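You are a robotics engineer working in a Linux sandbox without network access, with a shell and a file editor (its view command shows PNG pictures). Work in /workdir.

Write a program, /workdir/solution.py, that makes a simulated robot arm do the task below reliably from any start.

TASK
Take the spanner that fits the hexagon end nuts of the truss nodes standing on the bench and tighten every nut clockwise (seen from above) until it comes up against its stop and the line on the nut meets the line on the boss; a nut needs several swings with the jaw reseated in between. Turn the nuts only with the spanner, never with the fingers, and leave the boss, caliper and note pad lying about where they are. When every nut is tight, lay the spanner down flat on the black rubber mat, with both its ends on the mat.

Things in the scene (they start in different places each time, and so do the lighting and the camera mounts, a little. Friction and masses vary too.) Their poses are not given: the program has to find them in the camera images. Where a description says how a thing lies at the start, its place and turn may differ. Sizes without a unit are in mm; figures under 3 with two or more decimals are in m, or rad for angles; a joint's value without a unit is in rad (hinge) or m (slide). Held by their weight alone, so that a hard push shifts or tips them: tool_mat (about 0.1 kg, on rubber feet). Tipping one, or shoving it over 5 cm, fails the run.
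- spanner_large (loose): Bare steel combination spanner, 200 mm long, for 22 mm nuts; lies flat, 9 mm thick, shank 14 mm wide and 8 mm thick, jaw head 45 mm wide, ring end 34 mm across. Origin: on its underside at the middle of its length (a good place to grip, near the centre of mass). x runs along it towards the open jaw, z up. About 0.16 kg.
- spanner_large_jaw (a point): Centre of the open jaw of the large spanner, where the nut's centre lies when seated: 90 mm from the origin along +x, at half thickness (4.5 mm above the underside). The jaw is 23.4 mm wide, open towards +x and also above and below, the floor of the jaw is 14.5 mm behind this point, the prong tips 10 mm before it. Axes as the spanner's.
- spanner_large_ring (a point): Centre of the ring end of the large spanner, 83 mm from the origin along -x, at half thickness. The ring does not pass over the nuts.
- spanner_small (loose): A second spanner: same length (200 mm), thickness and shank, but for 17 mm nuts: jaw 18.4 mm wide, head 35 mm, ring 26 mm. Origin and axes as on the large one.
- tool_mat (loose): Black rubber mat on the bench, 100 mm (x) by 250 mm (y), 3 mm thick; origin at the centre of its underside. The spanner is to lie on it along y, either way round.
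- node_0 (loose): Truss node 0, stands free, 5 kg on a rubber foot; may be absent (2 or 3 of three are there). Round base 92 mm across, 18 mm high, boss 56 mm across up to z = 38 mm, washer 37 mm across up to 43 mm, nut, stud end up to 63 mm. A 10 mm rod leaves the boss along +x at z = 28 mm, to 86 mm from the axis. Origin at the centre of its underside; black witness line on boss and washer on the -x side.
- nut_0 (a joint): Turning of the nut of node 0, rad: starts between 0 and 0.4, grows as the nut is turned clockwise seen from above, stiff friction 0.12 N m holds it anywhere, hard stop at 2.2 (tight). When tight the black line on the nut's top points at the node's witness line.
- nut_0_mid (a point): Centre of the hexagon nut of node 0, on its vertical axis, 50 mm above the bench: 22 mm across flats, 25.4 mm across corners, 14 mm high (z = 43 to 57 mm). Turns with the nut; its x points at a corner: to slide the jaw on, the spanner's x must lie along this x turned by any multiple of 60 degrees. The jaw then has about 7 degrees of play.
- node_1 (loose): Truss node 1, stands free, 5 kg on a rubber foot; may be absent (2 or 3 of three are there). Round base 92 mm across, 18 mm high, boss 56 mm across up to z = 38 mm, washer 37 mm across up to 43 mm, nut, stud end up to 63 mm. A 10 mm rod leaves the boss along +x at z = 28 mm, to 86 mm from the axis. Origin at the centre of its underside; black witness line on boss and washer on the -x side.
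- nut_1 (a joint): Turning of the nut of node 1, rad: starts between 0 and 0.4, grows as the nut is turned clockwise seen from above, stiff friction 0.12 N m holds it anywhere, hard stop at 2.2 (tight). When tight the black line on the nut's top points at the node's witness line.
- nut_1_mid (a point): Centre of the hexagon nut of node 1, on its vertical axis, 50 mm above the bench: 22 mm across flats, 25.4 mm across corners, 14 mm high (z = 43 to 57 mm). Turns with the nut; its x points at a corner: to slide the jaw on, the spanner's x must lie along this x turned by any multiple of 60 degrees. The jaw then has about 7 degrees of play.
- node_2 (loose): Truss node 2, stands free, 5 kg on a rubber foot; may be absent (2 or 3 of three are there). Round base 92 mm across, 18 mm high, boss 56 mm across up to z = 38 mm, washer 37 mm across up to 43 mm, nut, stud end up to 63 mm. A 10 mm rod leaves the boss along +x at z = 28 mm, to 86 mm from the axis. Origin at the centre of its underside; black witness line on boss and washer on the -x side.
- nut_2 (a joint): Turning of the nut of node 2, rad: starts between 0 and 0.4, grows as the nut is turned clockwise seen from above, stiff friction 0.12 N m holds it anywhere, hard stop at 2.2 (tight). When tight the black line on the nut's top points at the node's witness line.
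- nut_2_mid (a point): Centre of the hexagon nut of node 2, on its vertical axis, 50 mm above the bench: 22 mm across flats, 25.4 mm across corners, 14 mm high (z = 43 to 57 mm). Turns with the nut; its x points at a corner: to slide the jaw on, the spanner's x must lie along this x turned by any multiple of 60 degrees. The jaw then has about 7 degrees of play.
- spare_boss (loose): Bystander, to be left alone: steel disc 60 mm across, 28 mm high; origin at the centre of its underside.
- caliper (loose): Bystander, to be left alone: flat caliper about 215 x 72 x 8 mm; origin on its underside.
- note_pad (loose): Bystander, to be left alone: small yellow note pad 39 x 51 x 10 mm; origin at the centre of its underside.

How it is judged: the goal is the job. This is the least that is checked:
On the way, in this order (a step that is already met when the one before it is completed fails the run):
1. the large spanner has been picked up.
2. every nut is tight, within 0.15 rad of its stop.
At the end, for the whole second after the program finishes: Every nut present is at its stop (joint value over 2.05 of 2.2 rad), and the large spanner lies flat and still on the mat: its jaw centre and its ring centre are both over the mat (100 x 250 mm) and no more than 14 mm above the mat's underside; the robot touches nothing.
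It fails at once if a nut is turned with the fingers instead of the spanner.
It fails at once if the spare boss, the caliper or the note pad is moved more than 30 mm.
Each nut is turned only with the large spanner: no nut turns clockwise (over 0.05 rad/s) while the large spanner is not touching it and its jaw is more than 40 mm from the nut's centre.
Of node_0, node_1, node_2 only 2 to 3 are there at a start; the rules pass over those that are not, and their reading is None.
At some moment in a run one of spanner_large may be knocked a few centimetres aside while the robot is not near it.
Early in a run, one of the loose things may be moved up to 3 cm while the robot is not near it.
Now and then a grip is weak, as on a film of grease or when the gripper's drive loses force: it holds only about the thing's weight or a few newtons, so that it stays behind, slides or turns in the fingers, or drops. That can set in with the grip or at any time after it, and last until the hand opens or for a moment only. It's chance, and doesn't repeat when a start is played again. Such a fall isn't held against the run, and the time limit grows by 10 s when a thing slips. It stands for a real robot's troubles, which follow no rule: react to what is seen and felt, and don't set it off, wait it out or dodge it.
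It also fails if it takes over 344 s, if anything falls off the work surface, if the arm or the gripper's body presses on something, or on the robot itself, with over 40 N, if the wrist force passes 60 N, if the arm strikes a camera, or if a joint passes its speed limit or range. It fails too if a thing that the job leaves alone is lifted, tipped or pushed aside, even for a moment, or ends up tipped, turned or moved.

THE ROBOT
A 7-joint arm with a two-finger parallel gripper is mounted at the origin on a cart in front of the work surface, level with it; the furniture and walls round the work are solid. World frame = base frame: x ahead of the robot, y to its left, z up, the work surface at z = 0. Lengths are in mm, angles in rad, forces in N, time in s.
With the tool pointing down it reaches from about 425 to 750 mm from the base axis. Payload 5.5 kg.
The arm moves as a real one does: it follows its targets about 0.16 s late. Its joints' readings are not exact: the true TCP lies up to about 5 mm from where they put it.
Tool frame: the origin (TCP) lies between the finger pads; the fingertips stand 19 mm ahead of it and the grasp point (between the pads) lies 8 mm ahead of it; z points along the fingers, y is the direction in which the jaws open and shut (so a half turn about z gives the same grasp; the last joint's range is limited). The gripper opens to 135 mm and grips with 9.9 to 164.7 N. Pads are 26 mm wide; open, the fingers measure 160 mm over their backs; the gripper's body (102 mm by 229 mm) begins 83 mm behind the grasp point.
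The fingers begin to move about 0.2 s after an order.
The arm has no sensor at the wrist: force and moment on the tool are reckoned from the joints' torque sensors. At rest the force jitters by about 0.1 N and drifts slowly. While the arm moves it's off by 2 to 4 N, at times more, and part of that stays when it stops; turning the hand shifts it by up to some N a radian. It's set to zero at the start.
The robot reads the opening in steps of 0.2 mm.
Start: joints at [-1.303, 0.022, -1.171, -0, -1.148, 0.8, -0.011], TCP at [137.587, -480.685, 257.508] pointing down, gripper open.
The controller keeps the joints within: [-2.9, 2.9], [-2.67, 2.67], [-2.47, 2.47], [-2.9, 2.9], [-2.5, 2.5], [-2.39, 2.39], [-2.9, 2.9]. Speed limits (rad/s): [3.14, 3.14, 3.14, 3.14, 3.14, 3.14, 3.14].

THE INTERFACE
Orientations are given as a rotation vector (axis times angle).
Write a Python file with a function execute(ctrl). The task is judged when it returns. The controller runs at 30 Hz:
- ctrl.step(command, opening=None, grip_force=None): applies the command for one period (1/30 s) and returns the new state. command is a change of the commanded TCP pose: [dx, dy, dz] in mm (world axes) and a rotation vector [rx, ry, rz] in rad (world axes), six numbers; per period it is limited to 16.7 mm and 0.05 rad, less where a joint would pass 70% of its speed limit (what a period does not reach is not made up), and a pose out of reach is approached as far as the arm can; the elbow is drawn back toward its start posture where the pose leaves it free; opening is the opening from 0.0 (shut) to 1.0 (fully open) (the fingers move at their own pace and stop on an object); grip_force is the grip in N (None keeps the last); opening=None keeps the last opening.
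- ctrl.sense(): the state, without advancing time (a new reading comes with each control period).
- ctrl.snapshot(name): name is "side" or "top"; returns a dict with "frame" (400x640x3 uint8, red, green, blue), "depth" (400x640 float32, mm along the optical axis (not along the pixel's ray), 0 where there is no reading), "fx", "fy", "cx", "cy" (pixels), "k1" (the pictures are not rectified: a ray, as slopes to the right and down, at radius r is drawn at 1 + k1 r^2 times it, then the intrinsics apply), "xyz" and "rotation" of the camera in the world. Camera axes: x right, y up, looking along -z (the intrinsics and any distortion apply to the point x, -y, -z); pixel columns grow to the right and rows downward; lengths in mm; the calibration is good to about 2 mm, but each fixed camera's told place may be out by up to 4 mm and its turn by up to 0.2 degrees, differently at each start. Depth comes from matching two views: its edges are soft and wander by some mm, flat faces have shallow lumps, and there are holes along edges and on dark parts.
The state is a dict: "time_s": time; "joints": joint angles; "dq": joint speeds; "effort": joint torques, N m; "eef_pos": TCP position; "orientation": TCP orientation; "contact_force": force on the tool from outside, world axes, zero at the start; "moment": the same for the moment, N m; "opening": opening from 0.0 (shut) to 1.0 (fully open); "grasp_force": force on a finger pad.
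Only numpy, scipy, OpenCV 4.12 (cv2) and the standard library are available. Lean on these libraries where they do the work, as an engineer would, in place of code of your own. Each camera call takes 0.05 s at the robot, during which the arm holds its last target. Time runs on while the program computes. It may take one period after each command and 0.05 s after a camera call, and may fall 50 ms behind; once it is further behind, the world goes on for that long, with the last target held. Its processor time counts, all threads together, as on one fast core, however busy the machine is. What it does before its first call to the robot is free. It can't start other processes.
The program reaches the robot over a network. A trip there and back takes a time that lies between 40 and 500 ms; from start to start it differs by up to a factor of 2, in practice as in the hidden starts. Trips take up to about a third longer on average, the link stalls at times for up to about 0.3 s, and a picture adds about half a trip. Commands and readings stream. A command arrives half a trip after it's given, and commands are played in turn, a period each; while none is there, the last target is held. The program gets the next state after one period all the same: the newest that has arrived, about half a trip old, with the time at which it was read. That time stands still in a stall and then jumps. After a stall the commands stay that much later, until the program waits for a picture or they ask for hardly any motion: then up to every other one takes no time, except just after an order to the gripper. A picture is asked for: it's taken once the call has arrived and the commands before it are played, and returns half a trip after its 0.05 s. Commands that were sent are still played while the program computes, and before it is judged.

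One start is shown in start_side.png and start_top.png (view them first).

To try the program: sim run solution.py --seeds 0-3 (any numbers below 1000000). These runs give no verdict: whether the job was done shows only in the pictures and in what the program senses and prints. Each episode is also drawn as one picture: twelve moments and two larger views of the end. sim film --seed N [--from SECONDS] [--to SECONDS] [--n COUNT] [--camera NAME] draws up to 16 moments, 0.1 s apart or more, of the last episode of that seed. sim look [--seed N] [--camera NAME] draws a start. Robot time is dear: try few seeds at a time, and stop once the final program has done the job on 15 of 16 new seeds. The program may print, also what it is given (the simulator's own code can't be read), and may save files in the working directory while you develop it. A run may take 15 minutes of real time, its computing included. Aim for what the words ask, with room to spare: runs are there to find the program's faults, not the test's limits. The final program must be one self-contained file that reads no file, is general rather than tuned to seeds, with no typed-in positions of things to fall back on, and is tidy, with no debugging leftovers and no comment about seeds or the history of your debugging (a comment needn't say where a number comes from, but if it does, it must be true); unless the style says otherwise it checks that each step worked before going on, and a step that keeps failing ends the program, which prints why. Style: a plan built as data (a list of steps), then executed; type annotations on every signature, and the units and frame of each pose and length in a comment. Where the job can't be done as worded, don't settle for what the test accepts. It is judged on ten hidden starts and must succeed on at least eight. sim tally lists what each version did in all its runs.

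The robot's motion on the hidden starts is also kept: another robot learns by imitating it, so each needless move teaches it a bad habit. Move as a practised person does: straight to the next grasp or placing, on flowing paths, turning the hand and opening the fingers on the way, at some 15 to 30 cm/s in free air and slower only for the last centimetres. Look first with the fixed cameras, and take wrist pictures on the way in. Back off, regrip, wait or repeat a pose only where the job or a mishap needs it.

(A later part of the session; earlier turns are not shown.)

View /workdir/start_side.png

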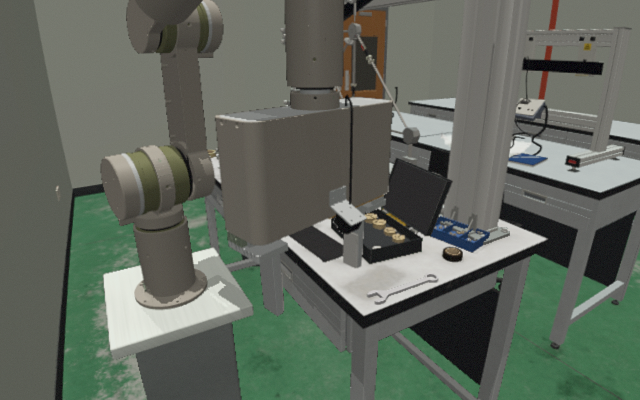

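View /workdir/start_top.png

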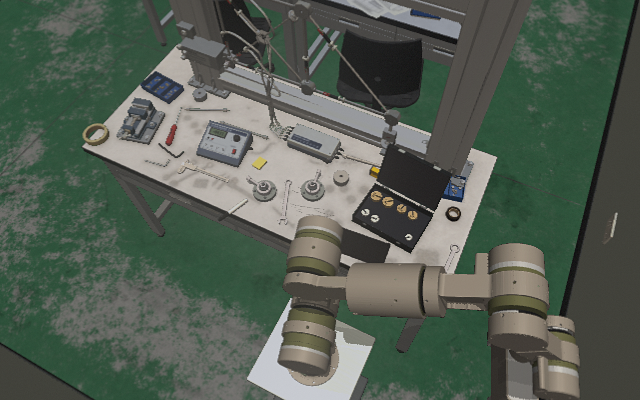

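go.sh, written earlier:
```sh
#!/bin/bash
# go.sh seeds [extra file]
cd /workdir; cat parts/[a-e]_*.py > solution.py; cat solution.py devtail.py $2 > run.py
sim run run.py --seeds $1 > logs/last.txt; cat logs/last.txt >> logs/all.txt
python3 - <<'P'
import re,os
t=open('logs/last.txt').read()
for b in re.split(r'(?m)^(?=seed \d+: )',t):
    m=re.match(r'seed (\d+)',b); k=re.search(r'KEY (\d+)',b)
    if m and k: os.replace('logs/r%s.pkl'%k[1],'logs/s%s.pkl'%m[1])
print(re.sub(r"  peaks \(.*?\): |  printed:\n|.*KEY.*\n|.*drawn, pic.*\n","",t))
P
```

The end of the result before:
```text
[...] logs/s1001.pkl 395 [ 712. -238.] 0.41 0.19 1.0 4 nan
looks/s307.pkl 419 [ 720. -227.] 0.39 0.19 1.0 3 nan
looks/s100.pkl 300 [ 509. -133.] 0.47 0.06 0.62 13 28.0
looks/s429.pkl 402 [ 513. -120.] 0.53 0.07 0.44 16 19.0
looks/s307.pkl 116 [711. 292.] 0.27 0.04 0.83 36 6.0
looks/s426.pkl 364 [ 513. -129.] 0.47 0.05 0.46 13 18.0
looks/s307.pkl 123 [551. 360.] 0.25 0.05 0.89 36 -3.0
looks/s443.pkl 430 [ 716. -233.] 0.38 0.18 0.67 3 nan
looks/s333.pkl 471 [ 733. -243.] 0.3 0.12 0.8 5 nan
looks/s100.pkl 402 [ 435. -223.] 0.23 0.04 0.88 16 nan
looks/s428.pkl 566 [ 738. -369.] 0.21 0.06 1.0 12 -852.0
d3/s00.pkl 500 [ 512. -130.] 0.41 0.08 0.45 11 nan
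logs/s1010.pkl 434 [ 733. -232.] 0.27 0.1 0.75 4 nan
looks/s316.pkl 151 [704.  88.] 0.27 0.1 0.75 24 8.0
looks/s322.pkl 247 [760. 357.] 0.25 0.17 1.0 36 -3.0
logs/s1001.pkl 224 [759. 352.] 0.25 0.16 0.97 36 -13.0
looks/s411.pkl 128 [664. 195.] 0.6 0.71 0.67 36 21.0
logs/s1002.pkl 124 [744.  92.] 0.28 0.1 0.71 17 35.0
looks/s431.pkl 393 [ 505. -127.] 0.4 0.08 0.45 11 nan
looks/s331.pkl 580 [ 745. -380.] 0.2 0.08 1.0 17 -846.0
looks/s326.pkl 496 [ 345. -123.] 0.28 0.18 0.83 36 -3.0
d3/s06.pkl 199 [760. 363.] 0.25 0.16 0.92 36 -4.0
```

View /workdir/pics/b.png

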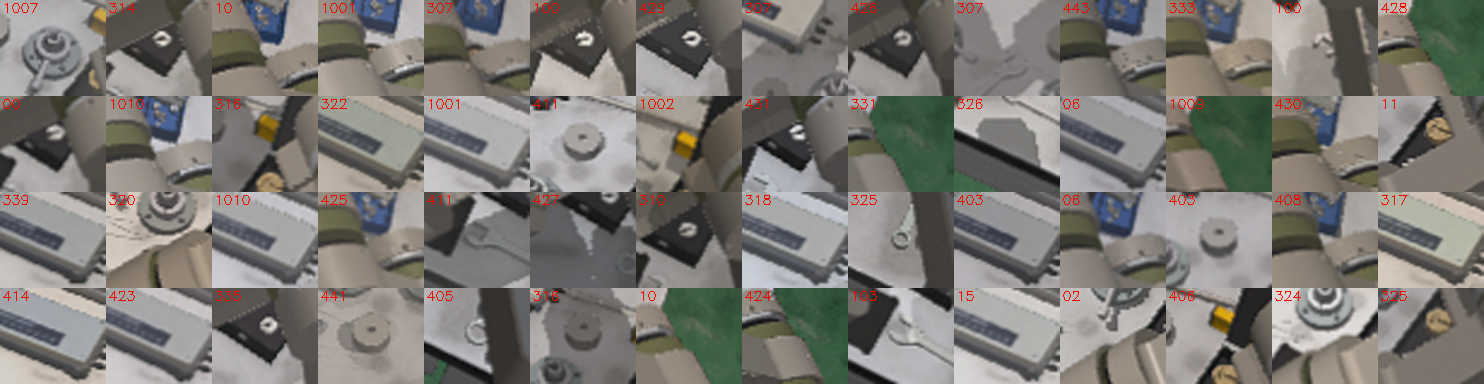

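```bash
cd /workdir; export OMP_NUM_THREADS=1; cat > t49.py <<'E'
from t18 import *
G=pickle.load(open('nodes3.pkl','rb'))
truth={}
for q in G:
    t=q['acc']<10
    if '1009' in q['f'] and q['b']>0.6: t=False
    if '1007' in q['f'] and abs(q['xy']-(652,142)).max()<5: t=True
    if t: truth.setdefault(q['f'],[]).append(q['xy'])
pickle.dump(truth,open('truth.pkl','wb'))
BOSS=(Prism((circle(30),),0,28,0),)
def one(f):
    views=load(f); details=[v.detail(100) for v in views]; towers=[]; top,side=views
    for view in views:
        smooth = cv2.GaussianBlur(np.clip(view.low, -20, 90), (0, 0), 2)
        peaks = (smooth == cv2.dilate(smooth, np.ones((11, 11)))) & (smooth > 30) & (smooth < 75)
        towers += [xy for xy in view.points[peaks & on_bench(view.points[..., :2]), :2] if standing_out(view,xy)>0]
    B=[]
    for p in sorted((slide(top,details[0],NODE_BODY,Pose(xy,0.),(26,26)) for xy in towers),key=lambda p:-p.score):
        if all(np.linalg.norm(p.xy-b.xy)>60 for b in B): B.append(p)
    rows=[]
    for p in B:
        g=top.probe(top.grey,np.insert(p.xy+circle(39),2,18,-1))/top.white
        fr=((g>0.4)&(g<0.9)).sum()/(np.isfinite(g).sum()+4)
        rows.append(dict(f=f,p=p,fr=fr,b=slide(top,details[0],BOSS,p,(20,20)).score,rt=standing_out(top,p.xy),free=slide(side,details[1],NODE_BODY,p,(24,24)),
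            t=min(np.linalg.norm(p.xy-t) for t in truth[f])<8))
    best=max(rows,key=lambda r:min(r['p'].score-r['b']/2,r['free'].score)*r['fr']); par=best['free'].xy-best['p'].xy
    for r in rows:
        s=slide(side,details[1],NODE_BODY,Pose(r['p'].xy+par,0.),(6,6)); r.update(ss=s.score,rs=standing_out(side,s.xy),dev=np.linalg.norm(r['free'].xy-r['p'].xy-par),best=r is best,n=len(towers))
    return rows
if __name__=='__main__':
    Q=sum(Pool(4).map(one,list(truth)),[]); pickle.dump(Q,open('nodes4.pkl','wb'))
    T=[q for q in Q if q['t']]; print(len(Q),len(T),sum(map(len,truth.values())),'best true',all(q['t'] for q in Q if q['best']),'towers',max(q['n'] for q in Q))
    pr=lambda q:print(q['f'],q['t'],q['p'].xy.round(),'s %.2f b %.2f fr %.2f rt %.0f | ss %.2f rs %.0f dev %.1f free %.2f'%(q['p'].score,q['b'],q['fr'],q['rt'],q['ss'],q['rs'],q['dev'],q['free'].score))
    [pr(q) for q in sorted(T,key=lambda q:-q['dev'])[:12]]
    c=lambda x:np.clip(np.nan_to_num(x,nan=0),0,25)/25
    X=np.array([(q['p'].score,q['b'],q['fr'],c(q['rt']),q['ss'],c(q['rs'])) for q in Q]); y=np.array([q['t'] for q in Q])
    from scipy.optimize import minimize
    w=minimize(lambda w:np.logaddexp(0,-(2*y-1)*(X@w[:-1]+w[-1])).sum()+0.05*w[:-1]@w[:-1],np.zeros(7)).x; print(w.round(1))
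    for W in (w[:-1]/w[2],np.array([1,-1,1,.5,1,.5])):
        e=X@W; print(W.round(2),np.sort(e[y])[:8].round(2),np.sort(e[~y])[::-1][:8].round(2),np.median(e[y]))
    [pr(Q[i]) for i in np.where(y)[0][np.argsort(e[y])[:6]]]; [pr(Q[i]) for i in np.where(~y)[0][np.argsort(-e[~y])[:8]]]
E
python3 t49.py
```

```text
739 309 309 best true True towers 14
logs/s1007.pkl True [651. 142.] s 0.57 b 0.14 fr 0.88 rt 36 | ss 0.00 rs 31 dev 27.6 free 0.27
looks/s430.pkl True [500. 215.] s 0.47 b 0.07 fr 0.84 rt 26 | ss 0.44 rs 27 dev 7.3 free 0.44
looks/s203.pkl True [535. 318.] s 0.61 b 0.13 fr 0.84 rt 30 | ss 0.71 rs 43 dev 7.2 free 0.72
looks/s322.pkl True [616. 157.] s 0.65 b 0.13 fr 0.84 rt 41 | ss 0.54 rs 18 dev 7.2 free 0.53
d3/s12.pkl True [644. 152.] s 0.52 b 0.14 fr 0.69 rt 37 | ss 0.43 rs 42 dev 7.2 free 0.39
d3/s10.pkl True [670. 186.] s 0.74 b 0.18 fr 0.84 rt 34 | ss 0.25 rs 19 dev 6.9 free 0.25
d3/s11.pkl True [590. 195.] s 0.38 b 0.17 fr 0.72 rt 17 | ss 0.26 rs 21 dev 6.8 free 0.26
looks/s324.pkl True [632. 277.] s 0.43 b 0.22 fr 0.78 rt 39 | ss 0.35 rs 18 dev 6.3 free 0.35
looks/s401.pkl True [621. 153.] s 0.59 b 0.17 fr 0.88 rt 13 | ss 0.44 rs 25 dev 6.2 free 0.44
logs/s1005.pkl True [526. 330.] s 0.51 b 0.22 fr 0.88 rt 23 | ss 0.42 rs 37 dev 6.0 free 0.42
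logs/s1009.pkl True [635. 156.] s 0.54 b 0.19 fr 0.84 rt 43 | ss 0.27 rs 35 dev 5.8 free 0.27
looks/s436.pkl True [533. 487.] s 0.67 b 0.16 fr 0.81 rt 27 | ss 0.21 rs 29 dev 5.4 free 0.22
[  3.2  -0.9   5.6   3.9   4.3   5.  -10.9]
[ 0.57 -0.17  1.    0.71  0.77  0.9 ] [2.26 2.32 2.34 2.38 2.52 2.56 2.6  2.63] [1.8  1.6  1.49 1.45 1.42 1.39 1.36 1.31] 3.1642802027342976
[ 1.  -1.   1.   0.5  1.   0.5] [1.95 2.06 2.08 2.1  2.19 2.2  2.23 2.26] [1.49 1.45 1.34 1.31 1.26 1.23 1.16 1.14] 2.8174814307689666
d3/s11.pkl True [590. 195.] s 0.38 b 0.17 fr 0.72 rt 17 | ss 0.26 rs 21 dev 6.8 free 0.26
looks/s433.pkl True [620. 168.] s 0.55 b 0.33 fr 0.72 rt 28 | ss 0.26 rs 18 dev 3.4 free 0.26
logs/s1002.pkl True [690. 204.] s 0.45 b 0.12 fr 0.81 rt 18 | ss 0.26 rs 16 dev 2.7 free 0.26
looks/s335.pkl True [620. 191.] s 0.25 b 0.13 fr 0.69 rt 34 | ss 0.29 rs 37 dev 2.6 free 0.29
looks/s324.pkl True [632. 277.] s 0.43 b 0.22 fr 0.78 rt 39 | ss 0.35 rs 18 dev 6.3 free 0.35
looks/s301.pkl True [596. 329.] s 0.43 b 0.25 fr 0.69 rt 17 | ss 0.50 rs 36 dev 0.0 free 0.50
looks/s314.pkl False [ 510. -125.] s 0.43 b 0.06 fr 0.46 rt 22 | ss 0.22 rs -3 dev 13.9 free 0.30
looks/s100.pkl False [ 509. -133.] s 0.47 b 0.06 fr 0.29 rt 28 | ss 0.26 rs -6 dev 11.4 free 0.30
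looks/s326.pkl False [756. 455.] s 0.14 b 0.10 fr 0.38 rt 11 | ss 0.20 rs 28 dev 23.3 free 0.21
d3/s06.pkl False [761. 448.] s 0.16 b 0.13 fr 0.88 rt 11 | ss 0.18 rs -4 dev 26.7 free 0.20
looks/s429.pkl False [ 513. -120.] s 0.53 b 0.08 fr 0.29 rt 19 | ss 0.13 rs -7 dev 9.8 free 0.14
logs/s1010.pkl False [754. 358.] s 0.24 b 0.17 fr 0.81 rt -6 | ss 0.28 rs 3 dev 16.4 free 0.33
looks/s322.pkl False [ 511. -132.] s 0.52 b 0.07 fr 0.22 rt 17 | ss 0.15 rs -16 dev 9.3 free 0.16
looks/s414.pkl False [ 514. -129.] s 0.40 b 0.07 fr 0.31 rt 17 | ss 0.17 rs -17 dev 15.3 free 0.23
```

```bash
cd /workdir; export OMP_NUM_THREADS=1; cat > t50.py <<'E'
import pickle,numpy as np,glob
exec(''.join(open(f).read() for f in sorted(glob.glob('parts/[a-e]_*.py'))))
class U(pickle.Unpickler):
    def find_class(s,m,n): return Pose if n=='Pose' else super().find_class(m,n)
Q=U(open('nodes4.pkl','rb')).load()
c=lambda x:np.clip(np.nan_to_num(x,nan=0),0,25)/25
X=np.array([(q['p'].score,q['b'],q['fr'],c(q['rt']),q['ss'],c(q['rs'])) for q in Q]); y=np.array([q['t'] for q in Q])
boss=(X[:,1]>0.45)&~y; d=X[:,0]-X[:,1]; print(np.sort(d[y])[:4],np.sort(d[boss])[-4:],boss.sum())
for W in ([1,-1,1,.5,1,.5],[1,-2,1,.5,1,.5],[1,-1,1.5,.5,1,.5],[1,-1,1,.5,1,1],[1,-1,1,.7,1,.7],[1,-1.5,1.5,.75,1,.75],[1,-1,1.5,1,1,1]):
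    e=X@np.array(W); print(W,np.sort(e[y])[:4].round(2),np.sort(e[~y&~boss])[::-1][:4].round(2),np.sort(e[boss])[::-1][:3].round(2),np.median(e[y]).round(2),e[y].std().round(2))
E
python3 t50.py
```

```text
[0.10151368 0.11266905 0.11724652 0.15949041] [-0.10531688 -0.09771538 -0.09387267  0.01181847] 17
[1, -1, 1, 0.5, 1, 0.5] [1.95 2.06 2.08 2.1 ] [1.49 1.45 1.34 1.31] [0.91 0.81 0.78] 2.82 0.22
[1, -2, 1, 0.5, 1, 0.5] [1.73 1.77 1.95 1.96] [1.43 1.39 1.24 1.18] [0.27 0.26 0.19] 2.63 0.23
[1, -1, 1.5, 0.5, 1, 0.5] [2.3  2.42 2.44 2.49] [1.74 1.72 1.63 1.6 ] [1.08 0.95 0.93] 3.23 0.23
[1, -1, 1, 0.5, 1, 1] [2.34 2.37 2.39 2.41] [1.84 1.49 1.45 1.31] [1.12 0.87 0.85] 3.3 0.24
[1, -1, 1, 0.7, 1, 0.7] [2.25 2.35 2.4  2.5 ] [1.67 1.65 1.63 1.41] [1.19 0.98 0.98] 3.21 0.23
[1, -1.5, 1.5, 0.75, 1, 0.75] [2.6  2.68 2.77 2.83] [1.91 1.84 1.82 1.79] [1.1  0.92 0.86] 3.62 0.25
[1, -1, 1.5, 1, 1, 1] [3.06 3.16 3.26 3.27] [2.25 2.17 2.1  1.96] [1.78 1.42 1.39] 4.2 0.27
```

```bash
cd /workdir; export OMP_NUM_THREADS=1; cat > e1.py <<'E'
from ed import sub
s=open('parts/b_vision.py').read()
a=s.index('def find_nodes('); b=s.index('def find_rod(')
s=s[:a]+'''def node_likeness(view: View, detail: Array, body: Pose) -> float:
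    """How much a match in the top picture looks like a node: grey base, node's shape rather than the spare boss's."""
    base = view.probe(view.grey, np.insert(body.xy + circle(39), 2, BASE.top, -1)) / view.white
    grey = np.count_nonzero((base > 0.4) & (base < 0.9)) / (np.isfinite(base).sum() + 4)
    return grey + body.score - slide(view, detail, SPARE_BOSS, body, (20, 20)).score


def find_nodes(views: tuple[View, ...]) -> list[tuple[Pose, ...]]:
    """The truss nodes, a pose per camera, headed along their rods: slim towers in depth that look like a node."""
    details = [view.detail(100) for view in views]
    in_top, in_side = (partial(slide, view, detail, NODE_BODY) for view, detail in zip(views, details))
    matches = []
    for view in views:
        smooth = cv2.GaussianBlur(np.clip(view.low, -20, 90), (0, 0), 2)
        peaks = (smooth == cv2.dilate(smooth, np.ones((11, 11)))) & (smooth > 30) & (smooth < 75)
        matches += [in_top(Pose(xy, 0.0), (26, 26)) for xy in view.points[peaks & on_bench(view.points[..., :2]), :2]
                    if standing_out(view, xy) > 0]
    tops = [replace(top, score=node_likeness(views[TOP], details[TOP], top))
            for top in distinct(sorted(matches, key=lambda p: -p.score), (50, 50))]
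    if not tops:
        return []

    # The cameras disagree about all places alike, so the clearest node tells where to expect the others.
    top, side = max(((top, in_side(top, (24, 24))) for top in tops), key=lambda pair: pair[0].score * pair[1].score)
    pairs = [(other, in_side(replace(other, xy=other.xy + side.xy - top.xy), (6, 6))) for other in tops]

    def evidence(bodies: tuple[Pose, ...]) -> float:
        rises = np.nan_to_num([standing_out(view, body.xy) for view, body in zip(views, bodies)])
        return sum(body.score for body in bodies) + 0.7 * np.clip(rises / 25, 0, 1).sum()

    nodes = []
    for bodies in sorted((pair for pair in pairs if evidence(pair) > 1.95), key=evidence)[-3:]:
        heading = find_rod(views, bodies)
        nodes.append(tuple(slide(view, detail, NODE, replace(body, heading=heading), (3, 3))
                           for view, detail, body in zip(views, details, bodies)))
    return nodes


'''+s[b:]
s=s.replace('bodies: list[Pose]) -> float','bodies: tuple[Pose, ...]) -> float')
open('parts/b_vision.py','w').write(s)
sub('a_head.py','NODE_BODY = (','SPARE_BOSS = (Prism((circle(30),), 0, 28, 0),)\nNODE_BODY = (') if 'NODE_BODY = (' in open('parts/a_head.py').read() else sub('b_vision.py','NODE_BODY = (','SPARE_BOSS = (Prism((circle(30),), 0, 28, 0),)\nNODE_BODY = (')
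sub('e_job.py','''        if not 2 <= len(pairs) <= 3:
            raise StepFailed(f"{len(pairs)} nodes were seen instead of 2 or 3")''','''        if len(pairs) < 2:
            raise StepFailed("fewer than two nodes were seen")''')
E
cp parts/b_vision.py b_old.py; PYTHONPATH=. python3 e1.py
cat > t51.py <<'E'
from t18 import *
truth=pickle.load(open('truth.pkl','rb'))
new=find_nodes; ns=dict(globals()); s=open('b_old.py').read(); exec(s[s.index('def find_nodes('):s.index('def find_rod(')],ns); old=ns['find_nodes']
def par(p): return np.average([s.xy-t.xy for t,s in p],0,[min(t.score,s.score)**4+1e-9 for t,s in p])
def one(f):
    P=load(f); t=time.process_time(); N=new(P); t=time.process_time()-t; O=old(P)
    ok=len(N)==len(truth[f]) and all(min(np.linalg.norm(n[0].xy-x) for n in N)<5 for x in truth[f])
    dh=max(abs(wrap(n[0].heading-o[0].heading)) for n in N for o in O if np.linalg.norm(n[0].xy-o[0].xy)<10)
    return f,ok,round(t,2),round(dh,3),round(float(np.linalg.norm(par(N)-par(O))),1)
if __name__=='__main__':
    R=Pool(4).map(one,list(truth)); print(sum(r[1] for r in R),len(R),[r for r in R if not r[1]])
    for k in (2,3,4): print(sorted(R,key=lambda r:-r[k])[:4],np.median([r[k] for r in R]))
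E
python3 t51.py
```

```text
123 123 []
[('looks/s420.pkl', True, 1.14, 0.001, 0.0), ('looks/s327.pkl', True, 1.07, 0.002, 0.2), ('logs/s1004.pkl', True, 1.03, 0.002, 0.2), ('looks/s303.pkl', True, 0.99, 0.002, 0.2)] 0.76
[('looks/s415.pkl', True, 0.8, 0.014, 0.4), ('looks/s407.pkl', True, 0.68, 0.009, 0.1), ('looks/s321.pkl', True, 0.93, 0.008, 0.2), ('looks/s301.pkl', True, 0.78, 0.007, 0.2)] 0.001
[('logs/s1009.pkl', True, 0.59, 0.0, 1.2), ('looks/s307.pkl', True, 0.87, 0.001, 0.6), ('looks/s419.pkl', True, 0.6, 0.0, 0.6), ('looks/s430.pkl', True, 0.74, 0.003, 0.6)] 0.2
```

```bash
cd /workdir; export OMP_NUM_THREADS=1; cat > t52.py <<'E'
from t18 import *
def one(f):
    log,pics,_=pickle.load(open(f,'rb')); P=load(f); N=find_nodes(P); out=[]; rng=np.random.default_rng(1)
    for p in pics[2:]:
        if p[2]=='put_on_mat': continue
        k=int(p[0]=='side'); v=View(p[3]); d=v.detail(100)
        for n in N:
            for shift in (0,10,15,25):
                old=replace(n[k],xy=n[k].xy+shift*unit(rng.uniform(0,7)))
                m=slide(v,d,NODE,old,(38,38)); st=slide(v,d,NODE,old,(3,3))
                out.append((f[5:-4],p[0],p[2],round(p[1]),shift,round(old.score,2),round(m.score,2),round(st.score,2),round(float(np.linalg.norm(m.xy-old.xy))),round(float(np.linalg.norm(m.xy-n[k].xy)))))
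    return out
if __name__=='__main__':
    F=[f for f in glob.glob('logs/s1???.pkl')]+['logs/s%d.pkl'%k for k in (200,201,202,203,417,428,441,414,415,308,330)]
    R=sum(Pool(4).map(one,F),[]); pickle.dump(R,open('mv.pkl','wb'))
    S=[r for r in R if r[4]==0]; print(len(S),'usable',sum(r[6]>=max(.33,.7*r[5]) for r in S))
    for r in S:
        if r[6]>=max(.28,.6*r[5]) and r[8]>5: print(r)
    for sh in (10,15,25):
      for cam in('top','side'):
        M=[r for r in R if r[4]==sh and r[1]==cam and r[6]>=max(.33,.7*r[5]) and r[9]<5]; print(sh,cam,len(M),np.percentile([r[7]/r[6] for r in M],[50,75,90,97]).round(2))
E
python3 t52.py
```

```text
538 usable 439
('s1007', 'side', 'tighten', 33, 0, 0.0, 0.3, 0.0, 27, 27)
('s1007', 'side', 'lay_down', 48, 0, 0.0, 0.34, 0.0, 12, 12)
('s1007', 'side', 'go_to_lookout', 58, 0, 0.0, 0.3, 0.0, 26, 26)
('s1001', 'side', 'tighten', 55, 0, 0.54, 0.48, 0.48, 6, 6)
('s1008', 'side', 'tighten', 13, 0, 0.39, 0.4, 0.35, 12, 12)
10 top 138 [0.3  0.37 0.41 0.48]
10 side 293 [0.56 0.67 0.76 0.81]
15 top 137 [0.   0.12 0.18 0.24]
15 side 292 [0.41 0.52 0.65 0.74]
25 top 138 [0.1  0.18 0.23 0.29]
25 side 291 [0.16 0.23 0.31 0.48]
```

```bash
cd /workdir; export OMP_NUM_THREADS=1; cat > e1.py <<'E'
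from ed import sub
sub('e_job.py','''                if match.score < max(0.33, 0.7 * old.score):
                    continue
                unchecked.remove(node)
                if np.linalg.norm(match.xy - old.xy) > 7:
''','''                if old.score < 0.28 or match.score < max(0.33, 0.7 * old.score):
                    continue
                unchecked.remove(node)
                if (np.linalg.norm(match.xy - old.xy) > 7
                        and slide(view, detail, NODE, old, (3, 3)).score < 0.75 * match.score):
''')
E
PYTHONPATH=. python3 e1.py; cat > x_look2.py <<'E'
def make_plan(job): return []
POST=False
E
./go.sh 1007,1009 | grep -v 'travel\|seat h\|swing to'; python3 chk.py 1007 1009; python3 -m pyflakes solution.py; awk 'length>120' solution.py
```

View /workdir/pics/a.png

```text
seed 1007: ran (80.03 s, 5.64 s of it while the program computed)
{'wrist_N': 20.56, 'joint_speed': 0.57}
    1.4 s, survey the bench: done
       8.4-13.6 grasp gz 18.2 al 0 at [ 427. -191.   18.] h 95
    13.6 s, pick up the large spanner: done
    36.8 s, tighten nut 1 of 3: done
    52.9 s, tighten nut 2 of 3: done
    69.6 s, tighten nut 3 of 3: done
    75.2 s, lay the spanner on the mat: done
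    END 75.2 offset [0.9 4.1] parallax [-4.9 -3.9]
seed 1009: ran (60.19 s, 5.13 s of it while the program computed)
{'wrist_N': 18.57, 'joint_speed': 0.55}
    1.4 s, survey the bench: done
       8.2-13.5 grasp gz 18.2 al 0 at [ 415. -119.   18.] h 82
    13.5 s, pick up the large spanner: done
    32.2 s, tighten nut 1 of 2: done
    49.1 s, tighten nut 2 of 2: done
    55.0 s, lay the spanner on the mat: done
    END 55.0 offset [-3.3  1.2] parallax [2.4 2.7]
2 run
```

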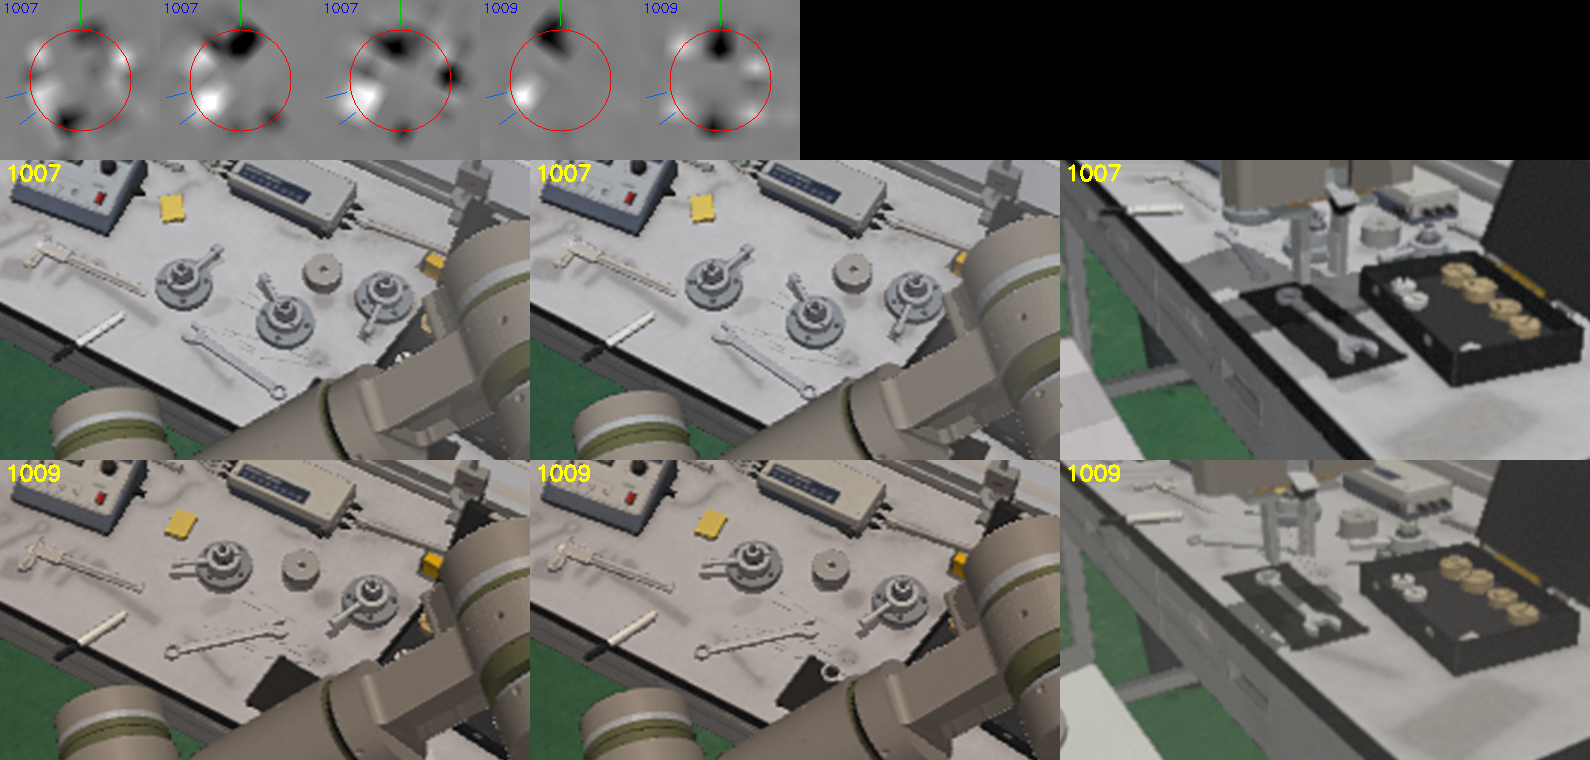

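```bash
cd /workdir; export OMP_NUM_THREADS=1; md5sum solution.py; ./go.sh 2000-2003 | grep -v 'travel\|seat h\|swing to'; python3 chk.py 2000 2001 2002 2003
```

View /workdir/pics/a.png

```text
5b62c0adaf6cbf95029b3a3d7668ad8f  solution.py
seed 2000: ran (59.87 s, 4.92 s of it while the program computed)
{'wrist_N': 23.79, 'joint_speed': 0.44}
    1.4 s, survey the bench: done
       8.4-13.6 grasp gz 18.3 al 0 at [484. 394.  18.] h 35
    13.6 s, pick up the large spanner: done
    31.8 s, tighten nut 1 of 2: done
    49.2 s, tighten nut 2 of 2: done
    54.9 s, lay the spanner on the mat: done
    END 54.9 offset [-3.4  0.3] parallax [-5.6 -2.3]
seed 2001: ran (58.48 s, 4.92 s of it while the program computed)
{'wrist_N': 20.03, 'joint_speed': 0.54}
    1.4 s, survey the bench: done
       8.0-12.9 grasp gz 18.2 al 0 at [408. -90.  18.] h 92
    12.9 s, pick up the large spanner: done
    31.5 s, tighten nut 1 of 2: done
    48.0 s, tighten nut 2 of 2: done
    53.6 s, lay the spanner on the mat: done
    END 53.6 offset [-3.1 -2.2] parallax [ 4. -8.]
seed 2002: ran (96.92 s, 7.88 s of it while the program computed)
{'wrist_N': 26.05, 'joint_speed': 0.47}
    1.5 s, survey the bench: done
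       10.3-15.5 grasp gz 18.3 al 0 at [510. 272.  18.] h 10
    15.5 s, pick up the large spanner: done
    27.6 s, tighten nut 1 of 2: the jaw did not stay on the nut
       34.8-38.8 grasp gz 18.3 al 0 at [428. -32.  21.] h -88
    68.6 s, tighten nut 1 of 2: done
    86.4 s, tighten nut 2 of 2: done
    92.3 s, lay the spanner on the mat: done
    END 92.3 offset [ 0.4 -3. ] parallax [-1.1 -1. ]
seed 2003: ran (225.02 s, 8.91 s of it while the program computed)
{'wrist_N': 20.87, 'joint_speed': 0.52}
    1.5 s, survey the bench: done
       8.4-13.6 grasp gz 18.2 al 0 at [ 407. -194.   18.] h 82
    13.6 s, pick up the large spanner: done
    a node has moved by 44 mm
    33.5 s, tighten nut 1 of 3: done
    40.0 s, tighten nut 2 of 3: the jaw did not find the nut
       46.2-50.2 grasp gz 18.3 al 0 at [427.  45.  21.] h 93
    64.0 s, tighten nut 2 of 3: the jaw did not find the nut
       70.8-75.0 grasp gz 18.3 al -15 at [428.  22.  21.] h 94
    88.6 s, tighten nut 2 of 3: the jaw did not find the nut
       95.1-99.0 grasp gz 18.3 al 15 at [427.  52.  21.] h 94
    116.3 s, tighten nut 2 of 3: the jaw did not find the nut
       123.0-128.0 grasp gz 18.3 al 0 at [428.  37.  21.] h 94
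    135.8 s, tighten nut 2 of 3: the jaw did not find the nut
       142.5-146.6 grasp gz 18.3 al 0 at [428.  37.  21.] h 94
    160.2 s, tighten nut 2 of 3: the jaw did not find the nut
       167.0-171.1 grasp gz 18.3 al -15 at [429.  21.  21.] h 94
    184.5 s, tighten nut 2 of 3: the jaw did not find the nut
       191.1-195.1 grasp gz 18.3 al 15 at [427.  50.  21.] h 94
    212.5 s, tighten nut 2 of 3: the jaw did not find the nut
    Giving up: could not tighten nut 2 of 3 in 8 attempts.
    END 219.3 offset [1.  3.9] parallax [ 2.1 -5.5]
4 run
```

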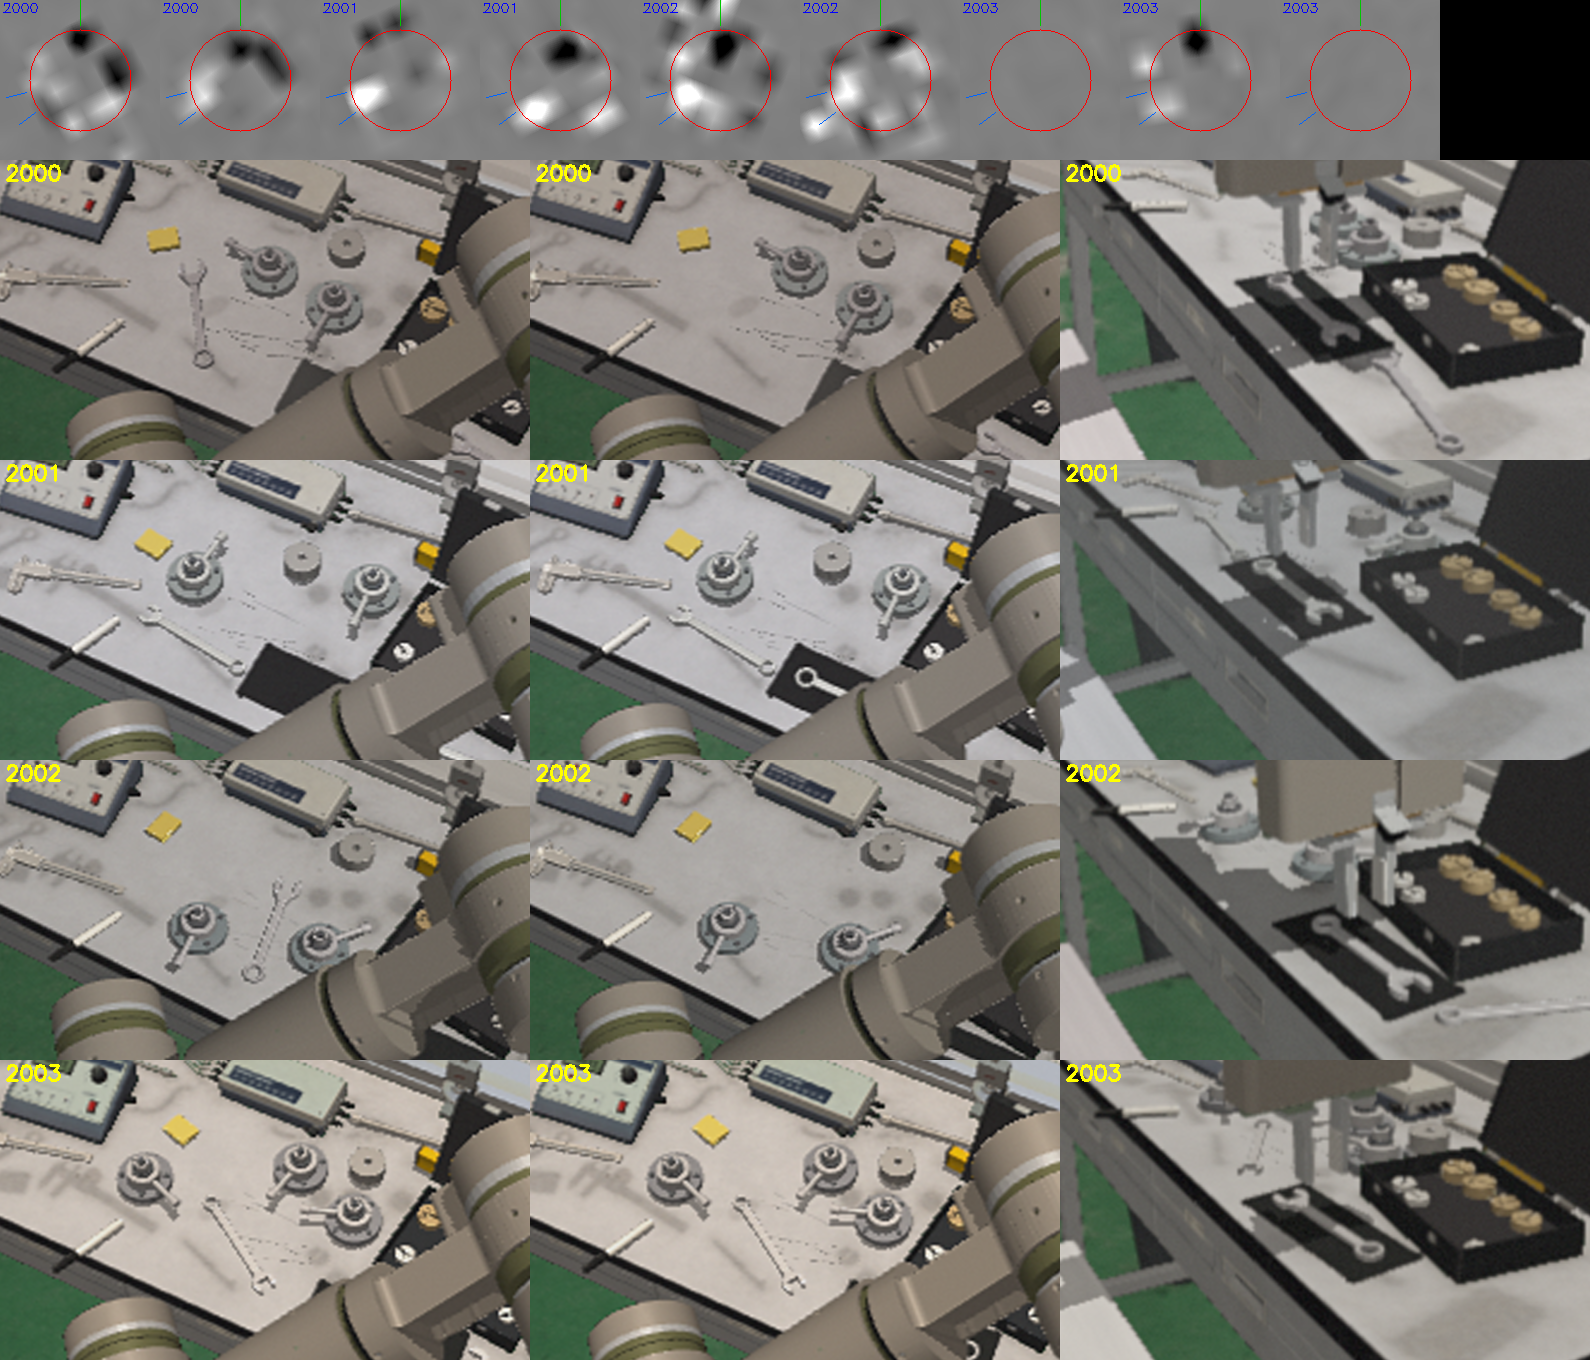

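```bash
cd /workdir; export OMP_NUM_THREADS=1; grep -A16 "^seed 2002: " logs/last.txt | cut -c1-150; cat > t53.py <<'E'
from t18 import *
f='logs/s2003.pkl'; log,pics,_=pickle.load(open(f,'rb')); P=load(f); N=find_nodes(P); ims=[]
for p in pics[:8]:
    if p[0]!='side': continue
    v=View(p[3]); d=v.detail(100); im=cv2.resize(p[3]['frame'][...,::-1].copy(),None,fx=4,fy=4,interpolation=cv2.INTER_CUBIC)
    for n in N:
        m=slide(v,d,NODE,n[1],(38,38)); print(p[1:3],n[1].xy.round(),round(n[1].score,2),round(m.score,2),(m.xy-n[1].xy).round(),round(slide(v,d,NODE,n[1],(3,3)).score,2),round(standing_out(v,n[1].xy),0),round(standing_out(v,m.xy),0))
        cv2.circle(im,tuple((4*v.pixels(np.array([[*m.xy,50]]))[0]).astype(int).tolist()),4,(0,0,255))
    ims.append(cv2.getRectSubPix(im,(400,300),tuple(map(float,4*v.pixels(np.array([[580,280,30.]]))[0]))))
cv2.imwrite('pics/b.png',np.hstack(ims[:4]))
E
python3 t53.py; python3 pl.py logs/s2002.pkl 19 29
```

View /workdir/pics/b.png

View /workdir/pics/p.png

```text
seed 2002: ran (96.92 s, 7.88 s of it while the program computed)
  peaks (forces smoothed over 0.04 s; joint_speed as a share of its limit): {'wrist_N': 26.05, 'joint_speed': 0.47}
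  printed:
    1.5 s, survey the bench: done
       10.3-15.5 grasp gz 18.3 al 0 at [510. 272.  18.] h 10
    15.5 s, pick up the large spanner: done
       18.3-22.9 seat h 57 resid [14.   0.1]
       24.6-25.3 seat h 28 resid [ 2.2 -1.2]
          travel 1.3
    27.6 s, tighten nut 1 of 2: the jaw did not stay on the nut
       34.8-38.8 grasp gz 18.3 al 0 at [428. -32.  21.] h -88
       42.9-46.2 seat h 57 resid [-3.5  0.2]
       47.8-48.5 seat h 28 resid [0.2 0.6]
          travel 0.3
          travel -0.5
       46.2-50.8 swing to -13 L 85.4>84.6 dC [-0.3 -1.2]
       53.0-55.3 seat h 56 resid [ 0.2 -0.4]
(2.075, 'go_to_lookout') [632. 272.] 0.38 0.38 [-0.  1.] 0.38 12.0 13.0
(2.075, 'go_to_lookout') [582. 154.] 0.49 0.49 [ 0. -0.] 0.49 18.0 18.0
(2.075, 'go_to_lookout') [505. 501.] 0.65 0.65 [ 0. -0.] 0.65 32.0 32.0
(8.9917, 'close_in') [632. 272.] 0.38 0.02 [-22. -34.] 0.0 nan nan
(8.9917, 'close_in') [582. 154.] 0.49 0.17 [1. 3.] 0.17 nan nan
(8.9917, 'close_in') [505. 501.] 0.65 0.66 [ 0. -0.] 0.66 30.0 30.0
(13.8917, 'tighten') [632. 272.] 0.38 0.47 [ 4. 39.] 0.08 -500.0 -33.0
(13.8917, 'tighten') [582. 154.] 0.49 0.02 [-41.   3.] 0.0 -519.0 -512.0
(13.8917, 'tighten') [505. 501.] 0.65 0.66 [ 0. -0.] 0.66 28.0 28.0
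(33.8833, 'tighten') [632. 272.] 0.38 0.29 [-2. -1.] 0.29 12.0 13.0
(33.8833, 'tighten') [582. 154.] 0.49 0.44 [-1. -2.] 0.44 -8.0 -7.0
(33.8833, 'tighten') [505. 501.] 0.65 0.57 [0. 0.] 0.57 33.0 33.0
(46.5917, 'put_on_mat') [632. 272.] 0.38 0.17 [-1. -0.] 0.17 -397.0 -398.0
(46.5917, 'put_on_mat') [582. 154.] 0.49 0.49 [2. 2.] 0.49 -73.0 -59.0
(46.5917, 'put_on_mat') [505. 501.] 0.65 0.36 [ 0. -1.] 0.36 -262.0 -272.0
seat@19.0 turn@23.0 seat@24.6 turn@25.4 recover@27.7 put_on_mat@28.9
```

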